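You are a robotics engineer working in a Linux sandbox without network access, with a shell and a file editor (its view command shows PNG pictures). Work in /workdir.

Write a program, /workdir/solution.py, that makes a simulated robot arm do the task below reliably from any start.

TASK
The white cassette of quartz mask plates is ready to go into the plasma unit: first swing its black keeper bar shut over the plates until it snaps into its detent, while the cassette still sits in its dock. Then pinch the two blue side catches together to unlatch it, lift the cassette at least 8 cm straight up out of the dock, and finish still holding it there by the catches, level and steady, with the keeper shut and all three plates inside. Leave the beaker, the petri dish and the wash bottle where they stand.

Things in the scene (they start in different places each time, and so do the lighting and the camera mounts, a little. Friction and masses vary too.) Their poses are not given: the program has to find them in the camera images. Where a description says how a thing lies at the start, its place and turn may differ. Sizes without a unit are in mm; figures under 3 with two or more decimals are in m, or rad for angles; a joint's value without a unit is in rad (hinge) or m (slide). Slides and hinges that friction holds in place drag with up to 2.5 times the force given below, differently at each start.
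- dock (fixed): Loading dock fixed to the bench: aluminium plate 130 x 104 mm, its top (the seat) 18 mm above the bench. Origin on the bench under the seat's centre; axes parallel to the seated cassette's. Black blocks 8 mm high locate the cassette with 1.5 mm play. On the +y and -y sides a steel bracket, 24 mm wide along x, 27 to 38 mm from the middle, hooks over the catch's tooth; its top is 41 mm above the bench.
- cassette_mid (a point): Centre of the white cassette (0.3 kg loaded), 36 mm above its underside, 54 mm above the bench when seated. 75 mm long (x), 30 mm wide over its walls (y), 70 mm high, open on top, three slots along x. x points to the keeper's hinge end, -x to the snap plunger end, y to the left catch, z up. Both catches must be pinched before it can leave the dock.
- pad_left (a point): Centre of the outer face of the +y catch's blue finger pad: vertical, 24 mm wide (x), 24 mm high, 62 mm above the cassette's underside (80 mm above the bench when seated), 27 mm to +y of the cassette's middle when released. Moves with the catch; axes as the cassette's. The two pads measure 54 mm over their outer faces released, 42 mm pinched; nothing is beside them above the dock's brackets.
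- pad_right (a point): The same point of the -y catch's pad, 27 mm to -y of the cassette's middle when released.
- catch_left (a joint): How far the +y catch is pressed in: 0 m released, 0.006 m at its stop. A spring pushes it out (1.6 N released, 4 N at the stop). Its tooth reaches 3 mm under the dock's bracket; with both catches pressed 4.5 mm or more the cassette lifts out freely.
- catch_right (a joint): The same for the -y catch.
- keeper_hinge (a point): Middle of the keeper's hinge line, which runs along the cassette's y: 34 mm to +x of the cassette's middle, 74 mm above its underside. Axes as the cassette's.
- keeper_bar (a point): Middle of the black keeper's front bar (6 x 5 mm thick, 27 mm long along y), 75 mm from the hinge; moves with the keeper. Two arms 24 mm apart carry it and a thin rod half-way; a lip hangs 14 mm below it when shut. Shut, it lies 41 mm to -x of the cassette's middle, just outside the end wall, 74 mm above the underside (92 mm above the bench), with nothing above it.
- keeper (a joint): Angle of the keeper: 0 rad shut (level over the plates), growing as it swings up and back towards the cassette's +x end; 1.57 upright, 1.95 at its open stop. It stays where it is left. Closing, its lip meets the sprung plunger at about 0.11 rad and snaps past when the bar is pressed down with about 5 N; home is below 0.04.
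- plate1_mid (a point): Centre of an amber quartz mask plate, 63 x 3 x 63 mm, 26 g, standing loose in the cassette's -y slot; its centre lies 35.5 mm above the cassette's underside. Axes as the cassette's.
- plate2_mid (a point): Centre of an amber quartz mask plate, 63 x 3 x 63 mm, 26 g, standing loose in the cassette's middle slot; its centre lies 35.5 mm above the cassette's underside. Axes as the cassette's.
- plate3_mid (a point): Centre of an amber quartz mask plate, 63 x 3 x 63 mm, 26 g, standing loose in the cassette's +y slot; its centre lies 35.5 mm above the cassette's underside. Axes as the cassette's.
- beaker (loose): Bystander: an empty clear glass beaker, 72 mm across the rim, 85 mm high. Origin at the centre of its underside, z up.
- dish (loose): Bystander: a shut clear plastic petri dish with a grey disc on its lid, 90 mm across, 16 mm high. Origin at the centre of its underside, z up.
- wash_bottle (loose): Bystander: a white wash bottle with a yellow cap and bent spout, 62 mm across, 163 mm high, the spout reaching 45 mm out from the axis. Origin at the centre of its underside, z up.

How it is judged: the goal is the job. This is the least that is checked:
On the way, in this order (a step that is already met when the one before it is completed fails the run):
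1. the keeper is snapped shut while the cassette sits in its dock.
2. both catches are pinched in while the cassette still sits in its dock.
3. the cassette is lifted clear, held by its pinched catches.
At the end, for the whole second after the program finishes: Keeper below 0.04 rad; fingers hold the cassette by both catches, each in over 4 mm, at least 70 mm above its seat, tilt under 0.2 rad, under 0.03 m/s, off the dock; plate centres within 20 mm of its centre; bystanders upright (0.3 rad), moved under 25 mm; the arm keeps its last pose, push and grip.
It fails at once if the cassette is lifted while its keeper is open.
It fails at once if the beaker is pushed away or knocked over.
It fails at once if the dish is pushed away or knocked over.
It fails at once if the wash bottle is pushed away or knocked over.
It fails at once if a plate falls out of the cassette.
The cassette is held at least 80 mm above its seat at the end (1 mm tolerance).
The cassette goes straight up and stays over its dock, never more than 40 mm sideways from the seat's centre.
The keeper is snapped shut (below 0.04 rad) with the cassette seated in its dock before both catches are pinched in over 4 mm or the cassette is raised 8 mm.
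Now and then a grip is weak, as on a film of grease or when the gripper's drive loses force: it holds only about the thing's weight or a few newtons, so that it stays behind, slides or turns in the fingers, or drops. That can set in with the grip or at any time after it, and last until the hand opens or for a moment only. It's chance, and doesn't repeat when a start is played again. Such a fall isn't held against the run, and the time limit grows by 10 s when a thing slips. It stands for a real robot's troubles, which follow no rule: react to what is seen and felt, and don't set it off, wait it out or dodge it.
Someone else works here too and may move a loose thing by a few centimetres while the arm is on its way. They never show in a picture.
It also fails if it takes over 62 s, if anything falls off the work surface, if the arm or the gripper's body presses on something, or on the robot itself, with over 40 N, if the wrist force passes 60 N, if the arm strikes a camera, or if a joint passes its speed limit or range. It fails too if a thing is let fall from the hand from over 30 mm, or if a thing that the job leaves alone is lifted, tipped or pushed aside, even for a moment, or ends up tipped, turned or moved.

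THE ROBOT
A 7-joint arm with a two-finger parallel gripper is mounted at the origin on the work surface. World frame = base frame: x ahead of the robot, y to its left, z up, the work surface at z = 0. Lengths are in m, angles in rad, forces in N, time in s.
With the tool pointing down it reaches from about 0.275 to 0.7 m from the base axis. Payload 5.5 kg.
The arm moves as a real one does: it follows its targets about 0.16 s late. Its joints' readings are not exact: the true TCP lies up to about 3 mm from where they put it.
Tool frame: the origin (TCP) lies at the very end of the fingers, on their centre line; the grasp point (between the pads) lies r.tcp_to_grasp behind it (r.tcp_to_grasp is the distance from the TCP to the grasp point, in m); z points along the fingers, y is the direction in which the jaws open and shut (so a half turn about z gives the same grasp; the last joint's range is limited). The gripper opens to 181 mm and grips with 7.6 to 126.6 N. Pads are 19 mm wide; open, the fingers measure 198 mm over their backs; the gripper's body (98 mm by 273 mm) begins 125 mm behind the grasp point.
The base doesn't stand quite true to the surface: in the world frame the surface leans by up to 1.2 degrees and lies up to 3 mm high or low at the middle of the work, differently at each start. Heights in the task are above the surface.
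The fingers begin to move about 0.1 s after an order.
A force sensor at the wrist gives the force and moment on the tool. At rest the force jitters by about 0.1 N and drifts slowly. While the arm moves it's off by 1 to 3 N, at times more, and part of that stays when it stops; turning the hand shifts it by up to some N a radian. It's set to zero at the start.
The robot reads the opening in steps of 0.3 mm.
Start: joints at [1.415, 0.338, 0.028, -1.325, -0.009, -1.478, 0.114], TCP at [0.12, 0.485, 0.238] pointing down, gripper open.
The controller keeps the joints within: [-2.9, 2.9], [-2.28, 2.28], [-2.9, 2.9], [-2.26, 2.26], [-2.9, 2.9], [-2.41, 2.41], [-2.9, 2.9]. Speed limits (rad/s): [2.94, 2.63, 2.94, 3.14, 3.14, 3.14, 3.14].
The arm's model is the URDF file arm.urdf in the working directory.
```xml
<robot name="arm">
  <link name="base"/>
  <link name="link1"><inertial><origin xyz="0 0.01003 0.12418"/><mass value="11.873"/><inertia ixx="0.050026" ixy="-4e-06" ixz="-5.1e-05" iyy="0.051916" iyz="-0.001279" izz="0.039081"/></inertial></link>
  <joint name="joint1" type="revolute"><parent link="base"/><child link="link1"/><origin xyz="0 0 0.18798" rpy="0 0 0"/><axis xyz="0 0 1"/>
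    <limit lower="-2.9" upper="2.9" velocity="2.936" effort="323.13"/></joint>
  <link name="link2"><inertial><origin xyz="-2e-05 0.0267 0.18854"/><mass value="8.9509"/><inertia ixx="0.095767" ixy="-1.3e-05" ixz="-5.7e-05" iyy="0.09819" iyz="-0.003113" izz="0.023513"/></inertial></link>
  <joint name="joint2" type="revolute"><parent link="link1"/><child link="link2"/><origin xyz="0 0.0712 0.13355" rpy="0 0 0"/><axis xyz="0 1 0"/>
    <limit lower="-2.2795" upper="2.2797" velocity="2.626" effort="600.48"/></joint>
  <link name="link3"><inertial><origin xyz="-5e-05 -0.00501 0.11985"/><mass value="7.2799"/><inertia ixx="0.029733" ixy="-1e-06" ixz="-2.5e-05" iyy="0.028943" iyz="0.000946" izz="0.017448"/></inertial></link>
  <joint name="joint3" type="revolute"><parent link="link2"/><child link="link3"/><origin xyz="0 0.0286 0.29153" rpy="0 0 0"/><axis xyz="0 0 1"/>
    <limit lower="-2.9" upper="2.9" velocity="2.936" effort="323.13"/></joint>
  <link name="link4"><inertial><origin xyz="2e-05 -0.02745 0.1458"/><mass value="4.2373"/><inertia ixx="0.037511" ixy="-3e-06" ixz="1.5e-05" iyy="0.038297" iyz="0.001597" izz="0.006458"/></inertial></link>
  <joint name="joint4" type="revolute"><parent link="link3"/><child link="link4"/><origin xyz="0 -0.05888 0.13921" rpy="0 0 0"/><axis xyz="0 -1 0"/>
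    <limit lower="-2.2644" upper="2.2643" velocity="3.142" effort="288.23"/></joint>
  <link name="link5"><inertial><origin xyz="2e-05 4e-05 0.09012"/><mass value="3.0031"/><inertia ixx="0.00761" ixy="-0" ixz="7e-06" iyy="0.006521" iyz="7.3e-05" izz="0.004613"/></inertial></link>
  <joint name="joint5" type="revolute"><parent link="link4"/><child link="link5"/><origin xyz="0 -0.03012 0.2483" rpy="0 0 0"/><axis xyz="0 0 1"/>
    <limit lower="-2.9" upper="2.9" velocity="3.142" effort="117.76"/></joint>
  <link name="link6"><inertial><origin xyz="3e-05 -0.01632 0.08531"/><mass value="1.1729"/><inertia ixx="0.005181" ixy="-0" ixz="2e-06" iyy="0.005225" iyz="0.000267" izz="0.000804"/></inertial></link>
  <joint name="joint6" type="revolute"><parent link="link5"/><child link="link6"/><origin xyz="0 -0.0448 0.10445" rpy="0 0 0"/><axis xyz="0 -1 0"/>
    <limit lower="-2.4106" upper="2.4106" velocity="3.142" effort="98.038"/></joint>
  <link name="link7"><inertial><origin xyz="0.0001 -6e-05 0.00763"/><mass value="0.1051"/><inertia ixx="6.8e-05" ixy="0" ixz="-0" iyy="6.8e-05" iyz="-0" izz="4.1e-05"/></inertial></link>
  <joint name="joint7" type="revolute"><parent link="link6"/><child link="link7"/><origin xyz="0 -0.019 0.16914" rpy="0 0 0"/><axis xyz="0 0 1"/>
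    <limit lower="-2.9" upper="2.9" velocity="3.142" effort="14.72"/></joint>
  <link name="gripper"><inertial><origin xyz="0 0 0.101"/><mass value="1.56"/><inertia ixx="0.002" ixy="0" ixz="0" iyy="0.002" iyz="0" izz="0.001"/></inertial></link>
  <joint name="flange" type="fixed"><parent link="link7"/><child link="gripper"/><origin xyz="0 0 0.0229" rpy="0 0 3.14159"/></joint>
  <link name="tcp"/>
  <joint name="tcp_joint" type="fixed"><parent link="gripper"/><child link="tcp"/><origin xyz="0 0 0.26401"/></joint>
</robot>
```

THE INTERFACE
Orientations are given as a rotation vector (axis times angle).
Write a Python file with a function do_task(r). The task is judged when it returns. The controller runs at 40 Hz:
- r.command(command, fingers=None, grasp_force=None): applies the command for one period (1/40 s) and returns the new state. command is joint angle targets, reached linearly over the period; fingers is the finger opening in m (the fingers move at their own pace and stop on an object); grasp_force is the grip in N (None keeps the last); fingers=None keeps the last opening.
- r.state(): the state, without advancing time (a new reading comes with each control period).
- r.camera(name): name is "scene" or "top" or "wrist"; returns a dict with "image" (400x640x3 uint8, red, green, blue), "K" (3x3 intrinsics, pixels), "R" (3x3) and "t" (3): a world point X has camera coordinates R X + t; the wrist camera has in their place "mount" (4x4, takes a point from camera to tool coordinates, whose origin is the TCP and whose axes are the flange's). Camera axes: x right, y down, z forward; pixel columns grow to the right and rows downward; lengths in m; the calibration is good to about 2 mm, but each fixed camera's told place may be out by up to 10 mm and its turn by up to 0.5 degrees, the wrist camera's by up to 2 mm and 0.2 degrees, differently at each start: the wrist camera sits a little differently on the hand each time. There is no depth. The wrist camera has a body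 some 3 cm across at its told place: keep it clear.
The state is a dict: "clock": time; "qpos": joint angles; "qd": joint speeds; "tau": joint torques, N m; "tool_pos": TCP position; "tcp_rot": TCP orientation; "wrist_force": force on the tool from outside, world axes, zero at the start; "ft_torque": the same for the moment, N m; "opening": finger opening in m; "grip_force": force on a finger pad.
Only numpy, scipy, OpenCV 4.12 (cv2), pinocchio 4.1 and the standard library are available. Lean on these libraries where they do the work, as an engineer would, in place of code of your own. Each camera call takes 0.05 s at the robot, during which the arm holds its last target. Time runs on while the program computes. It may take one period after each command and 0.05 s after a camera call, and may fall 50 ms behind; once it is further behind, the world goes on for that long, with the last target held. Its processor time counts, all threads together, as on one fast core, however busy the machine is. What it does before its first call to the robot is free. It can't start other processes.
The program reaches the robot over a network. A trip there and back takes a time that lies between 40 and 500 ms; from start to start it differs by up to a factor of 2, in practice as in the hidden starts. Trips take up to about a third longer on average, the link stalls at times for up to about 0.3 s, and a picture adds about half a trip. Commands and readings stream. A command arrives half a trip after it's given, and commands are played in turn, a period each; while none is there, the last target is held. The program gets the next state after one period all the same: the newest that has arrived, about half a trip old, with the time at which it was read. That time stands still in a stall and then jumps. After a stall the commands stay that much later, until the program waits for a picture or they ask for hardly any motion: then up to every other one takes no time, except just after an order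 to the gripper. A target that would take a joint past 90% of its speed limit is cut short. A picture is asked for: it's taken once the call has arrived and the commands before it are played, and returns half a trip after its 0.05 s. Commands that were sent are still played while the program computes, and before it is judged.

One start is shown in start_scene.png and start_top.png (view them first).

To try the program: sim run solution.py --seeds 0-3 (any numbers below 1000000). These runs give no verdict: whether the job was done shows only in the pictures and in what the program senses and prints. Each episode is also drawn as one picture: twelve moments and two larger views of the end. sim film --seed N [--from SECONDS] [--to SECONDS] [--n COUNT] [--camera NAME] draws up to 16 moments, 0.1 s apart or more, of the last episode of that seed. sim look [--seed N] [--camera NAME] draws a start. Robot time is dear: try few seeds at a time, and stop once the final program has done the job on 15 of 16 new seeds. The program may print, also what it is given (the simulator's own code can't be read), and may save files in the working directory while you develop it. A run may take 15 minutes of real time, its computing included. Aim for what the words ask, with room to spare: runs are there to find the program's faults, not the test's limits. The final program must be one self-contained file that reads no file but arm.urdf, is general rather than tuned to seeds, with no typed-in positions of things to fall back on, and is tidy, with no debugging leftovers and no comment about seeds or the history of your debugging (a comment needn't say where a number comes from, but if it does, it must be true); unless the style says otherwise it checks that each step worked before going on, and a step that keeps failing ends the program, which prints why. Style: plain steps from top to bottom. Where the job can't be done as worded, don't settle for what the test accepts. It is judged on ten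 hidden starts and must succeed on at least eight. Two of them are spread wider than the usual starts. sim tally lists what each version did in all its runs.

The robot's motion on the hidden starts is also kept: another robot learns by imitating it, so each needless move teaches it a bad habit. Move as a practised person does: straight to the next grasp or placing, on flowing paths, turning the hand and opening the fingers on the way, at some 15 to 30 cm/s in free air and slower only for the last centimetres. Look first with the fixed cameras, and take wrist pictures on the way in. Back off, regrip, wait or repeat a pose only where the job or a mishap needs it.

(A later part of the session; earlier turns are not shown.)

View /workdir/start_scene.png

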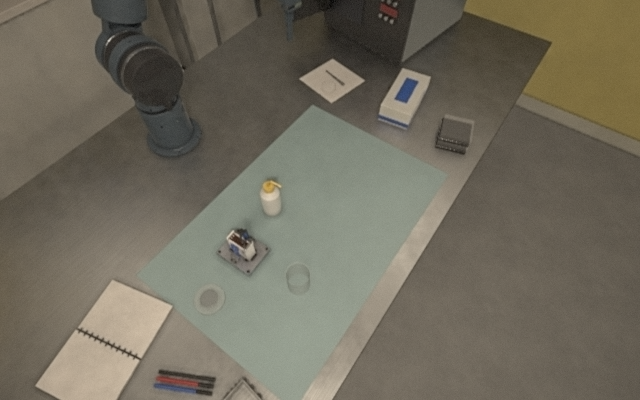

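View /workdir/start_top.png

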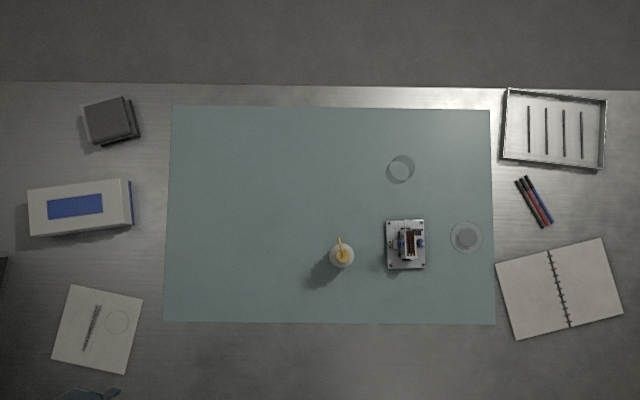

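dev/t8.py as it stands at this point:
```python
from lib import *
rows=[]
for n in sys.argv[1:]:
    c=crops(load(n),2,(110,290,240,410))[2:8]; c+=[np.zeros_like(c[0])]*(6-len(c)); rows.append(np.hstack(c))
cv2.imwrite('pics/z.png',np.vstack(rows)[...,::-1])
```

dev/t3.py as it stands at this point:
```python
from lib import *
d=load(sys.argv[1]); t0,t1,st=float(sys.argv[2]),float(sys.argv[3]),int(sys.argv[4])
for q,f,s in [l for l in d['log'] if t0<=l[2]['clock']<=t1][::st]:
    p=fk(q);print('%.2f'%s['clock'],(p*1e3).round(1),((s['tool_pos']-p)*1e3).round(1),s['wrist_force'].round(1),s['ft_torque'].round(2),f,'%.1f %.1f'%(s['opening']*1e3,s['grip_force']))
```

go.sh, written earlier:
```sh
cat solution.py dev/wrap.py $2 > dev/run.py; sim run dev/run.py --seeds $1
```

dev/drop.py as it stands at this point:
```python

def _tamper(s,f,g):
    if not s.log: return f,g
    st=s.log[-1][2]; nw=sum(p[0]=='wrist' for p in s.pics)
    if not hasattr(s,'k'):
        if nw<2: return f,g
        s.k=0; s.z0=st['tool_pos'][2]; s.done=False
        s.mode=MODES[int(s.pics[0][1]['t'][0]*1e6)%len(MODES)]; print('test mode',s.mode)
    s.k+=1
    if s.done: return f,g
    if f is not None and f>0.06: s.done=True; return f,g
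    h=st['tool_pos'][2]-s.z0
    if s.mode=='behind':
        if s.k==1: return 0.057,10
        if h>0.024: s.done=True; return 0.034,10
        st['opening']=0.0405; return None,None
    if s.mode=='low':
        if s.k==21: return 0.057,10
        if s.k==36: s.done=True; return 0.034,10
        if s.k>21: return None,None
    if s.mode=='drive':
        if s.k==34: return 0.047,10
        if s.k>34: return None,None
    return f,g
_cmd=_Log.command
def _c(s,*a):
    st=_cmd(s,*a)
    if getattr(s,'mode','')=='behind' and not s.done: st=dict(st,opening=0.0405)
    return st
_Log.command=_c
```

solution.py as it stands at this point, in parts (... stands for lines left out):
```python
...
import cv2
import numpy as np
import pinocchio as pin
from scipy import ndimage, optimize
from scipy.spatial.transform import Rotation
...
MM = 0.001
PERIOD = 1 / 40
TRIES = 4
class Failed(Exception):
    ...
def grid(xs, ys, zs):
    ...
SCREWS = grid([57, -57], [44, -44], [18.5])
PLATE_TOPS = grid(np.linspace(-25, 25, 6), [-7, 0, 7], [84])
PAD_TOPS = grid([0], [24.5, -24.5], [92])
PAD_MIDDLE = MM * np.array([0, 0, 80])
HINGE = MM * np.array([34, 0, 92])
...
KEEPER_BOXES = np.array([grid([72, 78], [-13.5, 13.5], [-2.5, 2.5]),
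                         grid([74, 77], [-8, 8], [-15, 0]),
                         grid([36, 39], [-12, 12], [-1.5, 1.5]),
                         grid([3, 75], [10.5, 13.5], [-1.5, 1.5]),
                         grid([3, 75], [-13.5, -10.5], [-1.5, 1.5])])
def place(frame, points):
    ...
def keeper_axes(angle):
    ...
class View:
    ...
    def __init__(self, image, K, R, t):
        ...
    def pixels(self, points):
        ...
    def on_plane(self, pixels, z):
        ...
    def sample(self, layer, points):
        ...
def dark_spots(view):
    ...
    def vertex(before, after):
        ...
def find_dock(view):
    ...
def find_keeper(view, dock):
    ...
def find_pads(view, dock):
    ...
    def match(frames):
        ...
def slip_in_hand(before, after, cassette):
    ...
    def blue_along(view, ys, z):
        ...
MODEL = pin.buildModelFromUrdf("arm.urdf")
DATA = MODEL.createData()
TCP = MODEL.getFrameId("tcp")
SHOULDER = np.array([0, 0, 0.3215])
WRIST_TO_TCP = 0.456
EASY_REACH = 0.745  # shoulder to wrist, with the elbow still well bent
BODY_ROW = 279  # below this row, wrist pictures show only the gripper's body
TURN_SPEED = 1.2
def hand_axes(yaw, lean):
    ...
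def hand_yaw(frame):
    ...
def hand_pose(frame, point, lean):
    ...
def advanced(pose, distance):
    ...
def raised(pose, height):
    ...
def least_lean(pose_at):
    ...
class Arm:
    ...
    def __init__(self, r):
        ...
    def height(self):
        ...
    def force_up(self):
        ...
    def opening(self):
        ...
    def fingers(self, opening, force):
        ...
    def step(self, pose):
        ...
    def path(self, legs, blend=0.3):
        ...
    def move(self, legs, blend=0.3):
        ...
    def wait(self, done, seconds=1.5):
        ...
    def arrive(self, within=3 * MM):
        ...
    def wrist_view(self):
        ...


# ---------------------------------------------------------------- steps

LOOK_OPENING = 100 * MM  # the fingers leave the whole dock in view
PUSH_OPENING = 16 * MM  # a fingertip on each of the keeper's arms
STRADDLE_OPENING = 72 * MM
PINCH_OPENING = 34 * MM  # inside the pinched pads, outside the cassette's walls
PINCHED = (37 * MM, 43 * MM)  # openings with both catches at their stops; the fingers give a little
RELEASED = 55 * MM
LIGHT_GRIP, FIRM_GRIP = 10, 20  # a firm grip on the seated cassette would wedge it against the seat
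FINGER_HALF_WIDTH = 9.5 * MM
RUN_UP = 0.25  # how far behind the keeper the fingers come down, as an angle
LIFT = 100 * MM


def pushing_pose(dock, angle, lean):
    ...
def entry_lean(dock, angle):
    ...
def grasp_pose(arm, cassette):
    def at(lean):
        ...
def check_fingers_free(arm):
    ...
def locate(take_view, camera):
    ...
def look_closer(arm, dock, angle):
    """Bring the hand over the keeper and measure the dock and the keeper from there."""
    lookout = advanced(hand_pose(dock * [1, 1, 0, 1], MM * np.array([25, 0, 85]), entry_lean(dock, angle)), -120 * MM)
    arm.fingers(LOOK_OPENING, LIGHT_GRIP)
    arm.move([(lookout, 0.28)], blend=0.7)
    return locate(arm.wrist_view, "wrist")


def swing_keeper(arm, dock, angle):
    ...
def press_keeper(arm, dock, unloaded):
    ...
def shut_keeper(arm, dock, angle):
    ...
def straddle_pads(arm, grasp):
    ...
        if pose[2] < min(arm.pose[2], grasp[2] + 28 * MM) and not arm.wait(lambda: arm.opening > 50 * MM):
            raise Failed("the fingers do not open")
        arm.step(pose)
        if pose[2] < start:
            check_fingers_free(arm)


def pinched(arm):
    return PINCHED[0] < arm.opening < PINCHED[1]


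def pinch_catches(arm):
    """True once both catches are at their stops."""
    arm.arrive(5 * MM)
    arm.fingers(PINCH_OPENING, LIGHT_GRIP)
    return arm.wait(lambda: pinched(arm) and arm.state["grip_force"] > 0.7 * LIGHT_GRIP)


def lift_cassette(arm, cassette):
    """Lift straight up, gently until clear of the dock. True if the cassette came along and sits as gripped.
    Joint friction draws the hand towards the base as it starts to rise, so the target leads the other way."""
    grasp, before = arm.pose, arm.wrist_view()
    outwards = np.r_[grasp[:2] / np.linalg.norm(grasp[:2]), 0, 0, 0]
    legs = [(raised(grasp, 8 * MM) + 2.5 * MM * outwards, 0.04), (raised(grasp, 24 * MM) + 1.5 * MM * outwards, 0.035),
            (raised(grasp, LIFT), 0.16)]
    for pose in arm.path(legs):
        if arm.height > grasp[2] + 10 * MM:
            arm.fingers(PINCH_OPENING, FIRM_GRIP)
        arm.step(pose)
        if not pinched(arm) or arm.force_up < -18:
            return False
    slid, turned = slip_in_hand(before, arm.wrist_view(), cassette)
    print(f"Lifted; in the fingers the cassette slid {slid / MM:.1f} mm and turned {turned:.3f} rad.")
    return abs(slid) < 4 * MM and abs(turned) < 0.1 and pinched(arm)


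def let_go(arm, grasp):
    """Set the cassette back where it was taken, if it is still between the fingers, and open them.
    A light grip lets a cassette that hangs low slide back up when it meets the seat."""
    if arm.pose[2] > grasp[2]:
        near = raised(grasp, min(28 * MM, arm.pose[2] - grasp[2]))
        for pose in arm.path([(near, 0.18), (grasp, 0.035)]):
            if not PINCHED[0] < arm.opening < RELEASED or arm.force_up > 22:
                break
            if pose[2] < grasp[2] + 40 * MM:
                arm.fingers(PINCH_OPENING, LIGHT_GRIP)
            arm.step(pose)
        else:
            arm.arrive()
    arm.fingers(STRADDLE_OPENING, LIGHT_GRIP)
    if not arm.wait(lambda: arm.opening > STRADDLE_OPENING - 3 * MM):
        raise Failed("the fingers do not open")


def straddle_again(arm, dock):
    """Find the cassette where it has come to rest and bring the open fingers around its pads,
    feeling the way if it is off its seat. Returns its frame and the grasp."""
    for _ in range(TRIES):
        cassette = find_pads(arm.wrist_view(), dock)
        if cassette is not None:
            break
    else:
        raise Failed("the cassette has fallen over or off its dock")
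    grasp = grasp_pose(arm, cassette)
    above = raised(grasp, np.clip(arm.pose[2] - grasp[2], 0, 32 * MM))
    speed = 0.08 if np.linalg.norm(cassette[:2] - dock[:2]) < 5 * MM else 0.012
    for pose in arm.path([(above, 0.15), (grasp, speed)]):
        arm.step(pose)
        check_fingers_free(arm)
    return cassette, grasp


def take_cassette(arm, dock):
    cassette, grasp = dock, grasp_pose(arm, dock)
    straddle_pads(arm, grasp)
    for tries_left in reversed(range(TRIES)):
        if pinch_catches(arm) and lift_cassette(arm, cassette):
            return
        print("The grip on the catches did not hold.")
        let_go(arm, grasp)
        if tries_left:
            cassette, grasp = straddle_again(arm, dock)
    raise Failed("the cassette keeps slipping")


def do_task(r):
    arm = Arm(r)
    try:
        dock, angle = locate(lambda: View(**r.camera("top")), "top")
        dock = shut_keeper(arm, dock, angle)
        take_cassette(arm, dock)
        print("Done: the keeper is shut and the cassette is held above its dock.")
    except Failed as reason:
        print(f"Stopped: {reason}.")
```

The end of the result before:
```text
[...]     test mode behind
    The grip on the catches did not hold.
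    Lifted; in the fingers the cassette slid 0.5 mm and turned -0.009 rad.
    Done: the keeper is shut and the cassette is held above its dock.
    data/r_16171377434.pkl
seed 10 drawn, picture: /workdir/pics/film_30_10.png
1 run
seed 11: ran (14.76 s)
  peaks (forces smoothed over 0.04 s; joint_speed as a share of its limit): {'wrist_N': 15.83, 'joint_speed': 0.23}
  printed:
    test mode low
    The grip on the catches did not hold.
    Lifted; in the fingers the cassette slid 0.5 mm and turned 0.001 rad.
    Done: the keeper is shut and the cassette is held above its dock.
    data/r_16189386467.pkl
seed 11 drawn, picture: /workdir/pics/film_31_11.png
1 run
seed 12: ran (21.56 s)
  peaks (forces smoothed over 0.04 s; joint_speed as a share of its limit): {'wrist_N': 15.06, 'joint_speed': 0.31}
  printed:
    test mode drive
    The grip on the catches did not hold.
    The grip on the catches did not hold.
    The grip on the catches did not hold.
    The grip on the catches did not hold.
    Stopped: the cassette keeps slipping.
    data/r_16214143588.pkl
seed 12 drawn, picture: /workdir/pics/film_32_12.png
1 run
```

```bash
cd /workdir; python dev/t8.py 7434 6467 3588; python dev/t3.py 3588 9.3 17 5; python dev/t3.py 6467 9.0 11.5 4
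```

View /workdir/pics/z.png

```text
9.33 [587.1  55.3  82.8] [ -3.8   0.1 -12.2] [ 0.5 -0.3 -3.6] [-0.17 -0.49  0.02] None 40.4 10.0
9.45 [586.8  55.3  87.2] [ -2.9   0.2 -12.8] [-0.2  0.  -3.6] [-0.03 -0.08  0.01] None 40.4 10.0
9.58 [586.5  55.3  92.4] [ -1.6   0.3 -12.4] [-0.2  0.3 -3.4] [-0.05 -0.06  0.02] None 40.4 10.0
9.69 [586.2  55.3 106.4] [ -0.4  -0.  -20.6] [-0.1  0.3 -3.3] [-0.06 -0.09  0.04] None 38.9 19.8
9.82 [585.8  55.2 126.2] [ -0.3  -0.2 -31.8] [-0.2  0.4 -4.6] [-0.05 -0.01  0.01] None 40.4 10.0
9.95 [585.6  55.2 133.3] [ -0.2  -0.5 -23.7] [-0.5  0.8 -3.4] [-0.06 -0.06  0.05] None 46.2 3.0
10.08 [585.4  55.2 120.5] [ 1.8 -0.5  8.1] [-0.3  0.2 -1.1] [-0.06 -0.06  0.03] None 47.1 2.9
10.20 [585.   55.2 101. ] [ 3.1 -0.3 31.2] [-1.   0.3 -2.9] [-0.06  0.16  0.01] None 47.1 2.9
10.32 [584.9  55.1  92.9] [ 5.7  0.4 31.1] [ 2.3  0.4 -1.2] [ 0.02 -0.23  0.01] None 47.1 2.9
10.46 [584.9  55.1  88.5] [ 0.8 -0.2 14.5] [-0.7  0.6 -4.3] [-0.07  0.03  0.02] None 47.1 2.9
10.57 [584.9  55.1  84.2] [-0.1 -0.2  9.3] [-0.1  0.4 -3.9] [-0.03 -0.05  0.02] None 47.1 2.9
10.69 [584.9  55.1  79.8] [ 0.5 -0.   9.1] [-0.2  0.4 -2.6] [-0.04 -0.08  0.03] None 47.1 2.9
10.83 [584.9  55.1  75.4] [0.5 0.1 8.6] [ 0.1  0.2 -2.7] [-0.02 -0.05  0.01] None 47.1 2.9
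10.95 [584.9  55.1  71.2] [0.4 0.1 8.6] [-0.8 -0.9  2.8] [-0.27  0.04 -0.  ] None 47.1 2.5
11.07 [584.9  55.1  69.1] [0.2 0.2 6. ] [-0.7 -0.3  2.9] [-0.42  0.21  0.02] None 47.1 2.7
11.20 [584.9  55.1  69.1] [-0.1  0.2  2.1] [-0.7 -2.4  3.9] [-0.55  0.16  0.03] 0.07200000000000001 47.1 4.0
11.33 [584.9  55.1  69.1] [-0.2 -0.5  0.6] [-3.4 -6.2 13.7] [-1.56  0.69  0.05] None 47.1 7.9
11.45 [584.9  55.1  69.1] [ 0.2 -0.2  0.3] [-0.8  0.6  0. ] [0.07 0.01 0.02] None 59.0 0.0
11.73 [584.9  55.1  69.1] [ 0.  -0.2 -0.2] [-0.5 -0.5  0.6] [-0.25 -0.02  0.03] None 72.0 0.4
11.87 [583.6  52.8  71.4] [ 1.2  2.1 -2.6] [-0.3 -0.7  1. ] [-0.31 -0.02  0.04] None 72.0 0.5
11.98 [581.7  49.2  75. ] [ 3.   5.6 -6.3] [-0.8 -0.3  1.1] [-0.21  0.25 -0.02] None 72.0 0.6
12.11 [581.4  48.7  75.4] [ 1.7  3.7 -7.3] [-0.9 -0.1 -0.8] [-0.15  0.05  0.02] None 72.0 0.3
12.23 [581.4  48.7  75.4] [ 1.4  1.4 -5.3] [-0.8 -0.1 -0.3] [-0.1   0.    0.02] None 72.0 0.1
12.37 [581.4  48.7  75.4] [ 0.5  0.4 -3.3] [-0.4 -0.  -0.4] [-0.1  -0.01  0.02] None 72.0 0.1
12.49 [581.4  48.7  75.4] [ 0.4  0.1 -1.6] [-1.  -0.9  1.7] [-0.5   0.22  0.  ] None 69.6 0.8
12.61 [581.4  48.7  75.4] [ 0.1 -0.5 -0.6] [-3.6 -4.   1.7] [-1.74  0.6  -0.03] None 48.6 9.0
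12.73 [581.4  48.7  75.4] [ 0.  -0.8 -0.3] [-3.1 -5.4  1.5] [-2.07  0.64 -0.08] None 47.1 10.0
12.87 [581.4  48.7  75.4] [ 0.  -0.8 -0.3] [-3.  -5.3  1.5] [-2.06  0.63 -0.08] None 47.1 10.0
12.99 [581.4  48.7  75.4] [ 0.  -0.8 -0.3] [-3.1 -5.3  1.5] [-2.06  0.63 -0.06] None 47.1 10.0
13.11 [581.4  48.7  75.4] [ 0.  -0.8 -0.3] [-2.9 -5.3  1.5] [-2.04  0.65 -0.07] None 47.1 10.0
13.23 [581.4  48.7  75.4] [ 0.  -0.8 -0.3] [-3.2 -5.3  1.6] [-2.07  0.63 -0.07] None 47.1 10.0
13.37 [581.4  48.7  75.4] [ 0.  -0.8 -0.3] [-3.1 -5.4  1.6] [-2.06  0.64 -0.07] None 47.1 10.0
13.49 [581.4  48.7  75.4] [ 0.  -0.8 -0.3] [-3.1 -5.3  1.5] [-2.05  0.63 -0.07] None 47.1 10.0
13.61 [581.4  48.7  75.4] [ 0.  -0.8 -0.3] [-3.  -5.2  1.5] [-2.04  0.63 -0.07] None 47.1 10.0
13.74 [581.4  48.7  75.4] [ 0.  -0.8 -0.3] [-3.2 -5.3  1.6] [-2.06  0.64 -0.07] None 47.1 10.0
13.86 [581.4  48.7  75.4] [ 0.  -0.8 -0.3] [-3.1 -5.3  1.6] [-2.06  0.64 -0.07] None 47.1 10.0
13.99 [581.4  48.7  75.4] [ 0.1 -0.7 -0.3] [-1.8  0.2  1.5] [-0.3   0.32  0.03] None 48.6 3.9
14.11 [581.4  48.7  75.4] [ 0.1 -0.6 -0.3] [-0.4  1.2 -0. ] [-0.02 -0.04  0.03] None 67.2 0.1
14.40 [581.   48.1  75.4] [ 0.6 -0.1 -0.3] [-0.7  0.5 -0.1] [-0.11 -0.03  0.03] None 72.0 0.1
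14.53 [578.   44.7  75.2] [3.6 3.3 0.3] [-0.6  0.6  0.2] [-0.08 -0.07  0.04] None 72.0 0.1
14.64 [577.   43.5  74. ] [2.1 3.7 1.3] [0.  1.2 0.3] [ 0.01 -0.03  0.02] None 72.0 0.0
14.77 [577.   43.5  72.5] [-1.4  1.1  2.5] [-0.5 -0.   0. ] [-0.03  0.02 -0.  ] None 72.0 0.0
14.89 [577.   43.5  71. ] [-1.1  0.1  3.3] [-0.8  0.4  0.1] [-0.03 -0.01  0.01] None 72.0 0.0
15.03 [577.   43.5  69.5] [-0.2  0.3  3.9] [-0.4 -0.   0. ] [-0.03 -0.02  0.01] None 72.0 0.0
15.13 [577.   43.5  68. ] [0.3 0.3 4.8] [-0.6  0.1  0.1] [-0.05  0.02  0.01] None 72.0 0.1
15.28 [577.   43.5  66.5] [0.9 0.3 5.3] [-0.9 -0.2  0.8] [-0.13  0.02  0.02] None 72.0 0.2
15.39 [577.   43.5  65. ] [0.6 0.2 4.5] [-0.2  0.3  0.2] [-0.08 -0.01  0.03] None 72.0 0.1
15.53 [577.   43.5  63.5] [0.1 0.1 3.1] [-0.3  0.5  0.3] [-0.02 -0.03  0.02] None 72.0 0.0
15.64 [577.   43.5  62.3] [-0.   0.1  2.6] [-0.7  0.5  0.5] [-0.03 -0.04  0.03] None 72.0 0.0
15.77 [577.   43.5  62.1] [-0.   0.2  1.3] [-0.8  0.7  0.1] [-0.02 -0.03  0.03] None 72.0 0.0
15.89 [577.   43.5  62.1] [-0.1  0.2  0.3] [-0.8  0.5 -0.2] [-0.03 -0.03  0.02] None 72.0 0.0
16.02 [577.   43.5  62.1] [-0.1  0.1  0. ] [-0.9 -1.5  1.3] [-0.46  0.05  0.03] None 67.2 0.5
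16.15 [577.   43.5  62.1] [-0.1  0.   0.1] [-4.  -2.5 13.2] [-0.59  0.78 -0.03] None 53.2 11.1
16.27 [577.   43.5  62.1] [-0.1 -0.   0.1] [-3.9 -1.7 13.3] [-0.43  0.77 -0.04] None 53.2 11.2
16.40 [577.   43.5  62.1] [-0.1 -0.   0.1] [-4.  -1.6 13.3] [-0.42  0.77 -0.04] None 53.2 11.2
16.52 [577.   43.5  62.1] [-0.1 -0.   0.1] [-3.8 -1.6 13.3] [-0.43  0.78 -0.04] None 53.2 11.2
16.65 [577.   43.5  62.1] [-0.1 -0.   0.1] [-3.9 -1.6 13.4] [-0.43  0.78 -0.04] None 53.2 11.2
16.77 [577.   43.5  62.1] [-0.1 -0.   0.1] [-4.  -1.6 13.4] [-0.43  0.77 -0.02] None 53.2 11.2
16.88 [577.   43.5  62.1] [-0.1 -0.   0.1] [-3.9 -1.7 13.3] [-0.42  0.77 -0.03] None 53.2 11.2
9.01 [600.2 -67.7  64.5] [0.2 0.6 0.1] [-0.2 -0.5  4.8] [-0.1   0.04 -0.  ] None 50.2 2.4
9.28 [600.2 -67.7  64.6] [0.2 0.5 0.1] [-1.5 -0.5 16.2] [-0.11  0.35  0.  ] None 41.0 10.1
9.38 [600.6 -67.7  65.9] [-0.2  0.5 -1.2] [-1.4 -0.3 16.2] [-0.1   0.35  0.01] None 41.0 10.0
9.47 [601.7 -67.8  69.3] [-1.3  0.6 -4.6] [-1.5 -0.4 16.1] [-0.11  0.34  0.02] None 41.0 10.0
9.57 [602.4 -67.9  73. ] [-2.   0.7 -8.3] [-0.7 -0.4 15.9] [-0.11  0.2   0.01] None 41.0 10.0
9.66 [602.4 -67.9  76.6] [ -3.1   0.8 -11.4] [ 2.5 -0.2 -2. ] [-0.17 -0.78 -0.  ] None 40.7 9.9
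9.76 [602.2 -67.9  80.1] [ -3.3   0.7 -12.3] [ 0.8  1.  -2.8] [ 0.07 -0.4   0.04] None 40.4 10.0
9.88 [602.  -67.9  83.5] [ -2.3   0.5 -12. ] [-0.4  0.2 -2.6] [-0.04 -0.06 -0.01] None 40.4 10.0
9.97 [601.8 -67.9  86.5] [ -1.5   0.4 -10.7] [-0.3  0.6  0. ] [ 0.01 -0.05 -0.  ] None 50.8 0.0
10.07 [601.4 -67.8  86.2] [-0.2  0.3 -5.2] [-0.1  0.6  0.7] [ 0.01 -0.03 -0.  ] 0.07200000000000001 56.2 0.0
10.17 [601.4 -67.8  86.2] [ 0.5  0.2 -1.4] [ 0.2 -0.2  1.4] [-0.02 -0.01 -0.01] None 56.8 0.0
10.28 [601.4 -67.8  86.2] [ 0.4  0.2 -0. ] [ 0.3 -0.1  0.8] [-0.02 -0.    0.01] None 61.7 0.0
10.54 [601.4 -67.8  86.2] [0.2 0.2 0. ] [0.2 0.1 0.3] [-0.01 -0.01  0.  ] None 72.0 0.0
10.64 [600.2 -67.4  85.1] [ 1.3 -0.2  1.1] [0.2 0.2 0.4] [-0.02  0.    0.01] None 72.0 0.0
10.73 [598.6 -66.9  79.7] [ 2.9 -0.8  6.5] [0.3 0.1 0.2] [-0.01  0.01 -0.  ] None 72.0 0.0
10.83 [598.4 -66.8  71.9] [ 3.3 -0.8 14.6] [-0.2  0.2  1.3] [-0.02  0.03  0.  ] None 72.0 0.0
10.93 [598.4 -66.8  65.3] [ 3.4 -0.7 17.6] [0.2 0.1 0.3] [-0.01 -0.02  0.  ] None 72.0 0.0
11.03 [598.4 -66.8  63.3] [ 2.1 -0.5 14.2] [-0.3  0.1  0.6] [-0.02  0.02 -0.  ] None 72.0 0.0
11.14 [598.4 -66.8  63.2] [ 1.6 -0.4  7.9] [-0.4  0.4 -0.4] [-0.03  0.    0.01] None 72.0 0.0
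11.22 [598.4 -66.8  63.2] [ 0.7 -0.5  3.7] [-0.3  0.1  0. ] [ 0.    0.   -0.01] 0.034 72.0 0.0
11.34 [598.4 -66.8  63.2] [ 0.2 -0.7  0.9] [0.2 0.1 0.3] [-0.02  0.01  0.01] None 72.0 0.0
11.43 [598.4 -66.8  63.2] [ 0.2 -0.7  0.6] [-0.   0.1  0.3] [-0.03  0.02 -0.01] None 67.2 0.0
```

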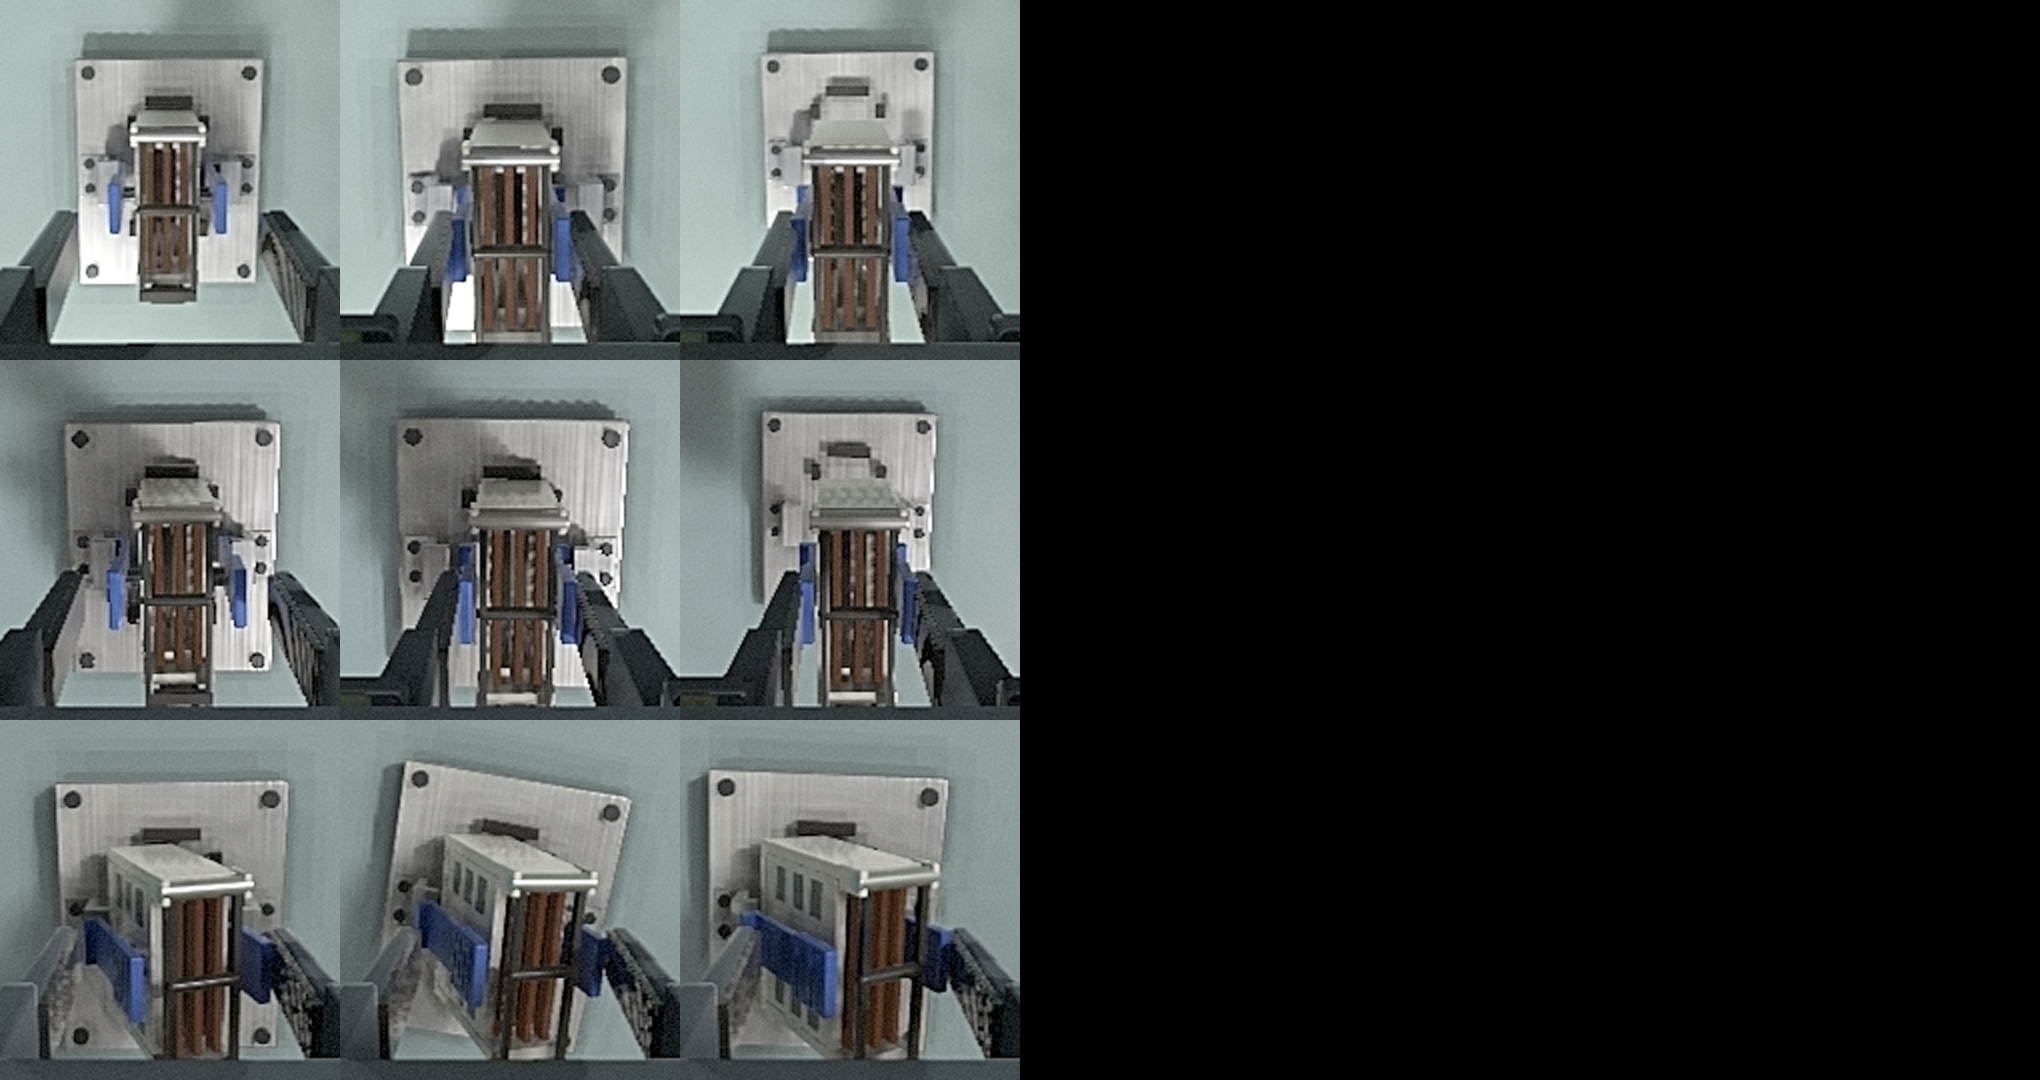

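```bash
cd /workdir; python - <<'E'
s=open('solution.py').read()
a=s.index('def pinched(arm)')
s=s[:a]+'''def pinched(arm):
    return PINCHED[0] < arm.opening < PINCHED[1]


def between_fingers(arm):
    return PINCHED[0] < arm.opening < RELEASED


def pinch_catches(arm):
    """True once the fingers press on both catches. A cassette left leaning by a slip holds
    the fingers further apart; it squares itself between them as it rises."""
    def pressing():
        return between_fingers(arm) and arm.state["grip_force"] > 0.7 * LIGHT_GRIP

    arm.arrive(5 * MM)
    arm.fingers(PINCH_OPENING, LIGHT_GRIP)
    arm.wait(lambda: pressing() and pinched(arm), 1.2)
    return pressing()


def lift_cassette(arm, cassette):
    """Lift straight up, gently until clear of the dock. True if the cassette came along and sits as gripped.
    Joint friction draws the hand towards the base as it starts to rise, so the target leads the other way."""
    grasp, before = arm.pose, arm.wrist_view()
    outwards = np.r_[grasp[:2] / np.linalg.norm(grasp[:2]), 0, 0, 0]
    legs = [(raised(grasp, 8 * MM) + 2.5 * MM * outwards, 0.04),
            (raised(grasp, 24 * MM) + 1.5 * MM * outwards, 0.035),
            (raised(grasp, LIFT), 0.16)]
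    square = False
    for pose in arm.path(legs):
        if arm.height > grasp[2] + 10 * MM:
            arm.fingers(PINCH_OPENING, FIRM_GRIP)
        arm.step(pose)
        square = square or pinched(arm) or arm.height > grasp[2] + 30 * MM
        if not (pinched(arm) if square else between_fingers(arm)) or arm.force_up < -18:
            return False
    slid, turned = slip_in_hand(before, arm.wrist_view(), cassette)
    print(f"Lifted; in the fingers the cassette slid {slid / MM:.1f} mm and turned {turned:.2f} rad.")
    return abs(slid) < 4 * MM and abs(turned) < 0.1 and pinched(arm)


def set_down(arm, grasp):
    """Lower the cassette to where it was taken. False if it is no longer between the fingers.
    A light grip lets a cassette that hangs low slide back up when it meets the seat."""
    near = raised(grasp, min(28 * MM, arm.pose[2] - grasp[2]))
    for pose in arm.path([(near, 0.18), (grasp, 0.035)]):
        if not between_fingers(arm):
            return False
        if arm.force_up > 22:
            break
        if pose[2] < grasp[2] + 40 * MM:
            arm.fingers(PINCH_OPENING, LIGHT_GRIP)
        arm.step(pose)
    arm.arrive()
    return between_fingers(arm)


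def open_fingers(arm, opening):
    arm.fingers(opening, LIGHT_GRIP)
    if not arm.wait(lambda: arm.opening > opening - 2 * MM):
        raise Failed("the fingers do not open")


def straddle_again(arm, dock):
    """Find the cassette where it has come to rest and bring the open fingers around its pads,
    feeling the way if it is off its seat. Returns its frame and the grasp."""
    for _ in range(TRIES):
        cassette = find_pads(arm.wrist_view(), dock)
        if cassette is not None:
            break
    else:
        raise Failed("the cassette has fallen over or off its dock")
    cassette[2] = max(cassette[2], dock[2])
    grasp = grasp_pose(arm, cassette)
    above = raised(grasp, np.clip(arm.pose[2] - grasp[2], 0, 32 * MM))
    speed = 0.08 if np.linalg.norm(cassette[:2] - dock[:2]) < 6 * MM else 0.012
    for pose in arm.path([(above, 0.15), (grasp, speed)]):
        arm.step(pose)
        check_fingers_free(arm)
    return cassette, grasp


def take_cassette(arm, dock):
    """Pinch the catches and lift; after a slip, grip afresh and lift again."""
    cassette, grasp = dock, grasp_pose(arm, dock)
    straddle_pads(arm, grasp)
    for _ in range(TRIES):
        if pinch_catches(arm) and lift_cassette(arm, cassette):
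            return
        print("The grip on the catches did not hold.")
        if set_down(arm, grasp):
            open_fingers(arm, REGRIP_OPENING)
        else:
            open_fingers(arm, STRADDLE_OPENING)
            cassette, grasp = straddle_again(arm, dock)
    raise Failed("the cassette keeps slipping")


def do_task(r):
    arm = Arm(r)
    try:
        dock, angle = locate(lambda: View(**r.camera("top")), "top")
        dock[2] = 0  # the top camera is too far away to judge height
        dock = shut_keeper(arm, dock, angle)
        take_cassette(arm, dock)
        print("Done: the keeper is shut and the cassette is held above its dock.")
    except Failed as reason:
        print(f"Stopped: {reason}.")
'''
s=s.replace('dock * [1, 1, 0, 1]','dock')
s=s.replace('''RELEASED = 55 * MM
''','''RELEASED = 55 * MM  # the most the pads can hold the fingers apart
''')
s=s.replace('''PINCH_OPENING = 34''','''REGRIP_OPENING = 62 * MM  # off the pads, but close enough to keep the cassette upright
PINCH_OPENING = 34''')
open('solution.py','w').write(s)
s=open('dev/drop.py').read()
s=s.replace("    return f,g\n_cmd","""    if s.mode=='drive2':
        if s.k==34: return 0.051,10
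        if s.k>34: return None,None
    if s.mode=='mid':
        if s.k==28: return 0.057,10
        if s.k==43: s.done=True; return 0.034,10
        if s.k>28: return None,None
    return f,g\n_cmd""")
open('dev/drop.py','w').write(s)
E
for m in drive:12-13 drive2:14-15 mid:16-17; do (cat dev/drop.py; echo "MODES=['${m%:*}']") > dev/d2.py; sh dev/go.sh ${m#*:} dev/d2.py | grep -v drawn; done
```

```text
seed 12: ran (26.89 s, 0.12 s of it while the program computed)
  peaks (forces smoothed over 0.04 s; joint_speed as a share of its limit): {'wrist_N': 26.93, 'joint_speed': 0.32}
  printed:
    test mode drive
    The grip on the catches did not hold.
    Lifted; in the fingers the cassette slid 12.4 mm and turned 0.07 rad.
    The grip on the catches did not hold.
    The grip on the catches did not hold.
    The grip on the catches did not hold.
    Stopped: the cassette keeps slipping.
    data/r_16355346301.pkl
seed 13: ran (25.77 s, 0.29 s of it while the program computed)
  peaks (forces smoothed over 0.04 s; joint_speed as a share of its limit): {'wrist_N': 26.49, 'joint_speed': 0.23}
  printed:
    The keeper did not snap home; looking again.
    test mode drive
    The keeper did not snap home; looking again.
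    Lifted; in the fingers the cassette slid 0.0 mm and turned -0.02 rad.
    Done: the keeper is shut and the cassette is held above its dock.
    data/r_16348658291.pkl
2 run
seed 14: ran (23.72 s, 0.06 s of it while the program computed)
  peaks (forces smoothed over 0.04 s; joint_speed as a share of its limit): {'wrist_N': 26.8, 'joint_speed': 0.29}
  printed:
    test mode drive2
    The grip on the catches did not hold.
    Lifted; in the fingers the cassette slid 12.8 mm and turned 0.04 rad.
    The grip on the catches did not hold.
    Lifted; in the fingers the cassette slid 4.4 mm and turned 0.09 rad.
    The grip on the catches did not hold.
    Stopped: the fingers ran into something.
    data/r_16399060554.pkl
seed 15: ran (29.02 s)
  peaks (forces smoothed over 0.04 s; joint_speed as a share of its limit): {'wrist_N': 27.67, 'joint_speed': 0.24}
  printed:
    test mode drive2
    The grip on the catches did not hold.
    Lifted; in the fingers the cassette slid 4.4 mm and turned 0.11 rad.
    The grip on the catches did not hold.
    Lifted; in the fingers the cassette slid -4.5 mm and turned 0.09 rad.
    The grip on the catches did not hold.
    Lifted; in the fingers the cassette slid -5.4 mm and turned 0.09 rad.
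    The grip on the catches did not hold.
    Stopped: the cassette keeps slipping.
    data/r_16412355641.pkl
2 run
seed 16: ran (24.99 s)
  peaks (forces smoothed over 0.04 s; joint_speed as a share of its limit): {'wrist_N': 14.87, 'joint_speed': 0.22}
  printed:
    The keeper did not snap home; looking again.
    test mode mid
    The keeper did not snap home; looking again.
    Lifted; in the fingers the cassette slid 0.5 mm and turned -0.00 rad.
    Done: the keeper is shut and the cassette is held above its dock.
    data/r_16452009982.pkl
seed 17: ran (15.42 s, 0.05 s of it while the program computed)
  peaks (forces smoothed over 0.04 s; joint_speed as a share of its limit): {'wrist_N': 12.79, 'joint_speed': 0.25}
  printed:
    test mode mid
    The grip on the catches did not hold.
    Lifted; in the fingers the cassette slid 0.5 mm and turned -0.03 rad.
    Done: the keeper is shut and the cassette is held above its dock.
    data/r_16440371924.pkl
2 run
```

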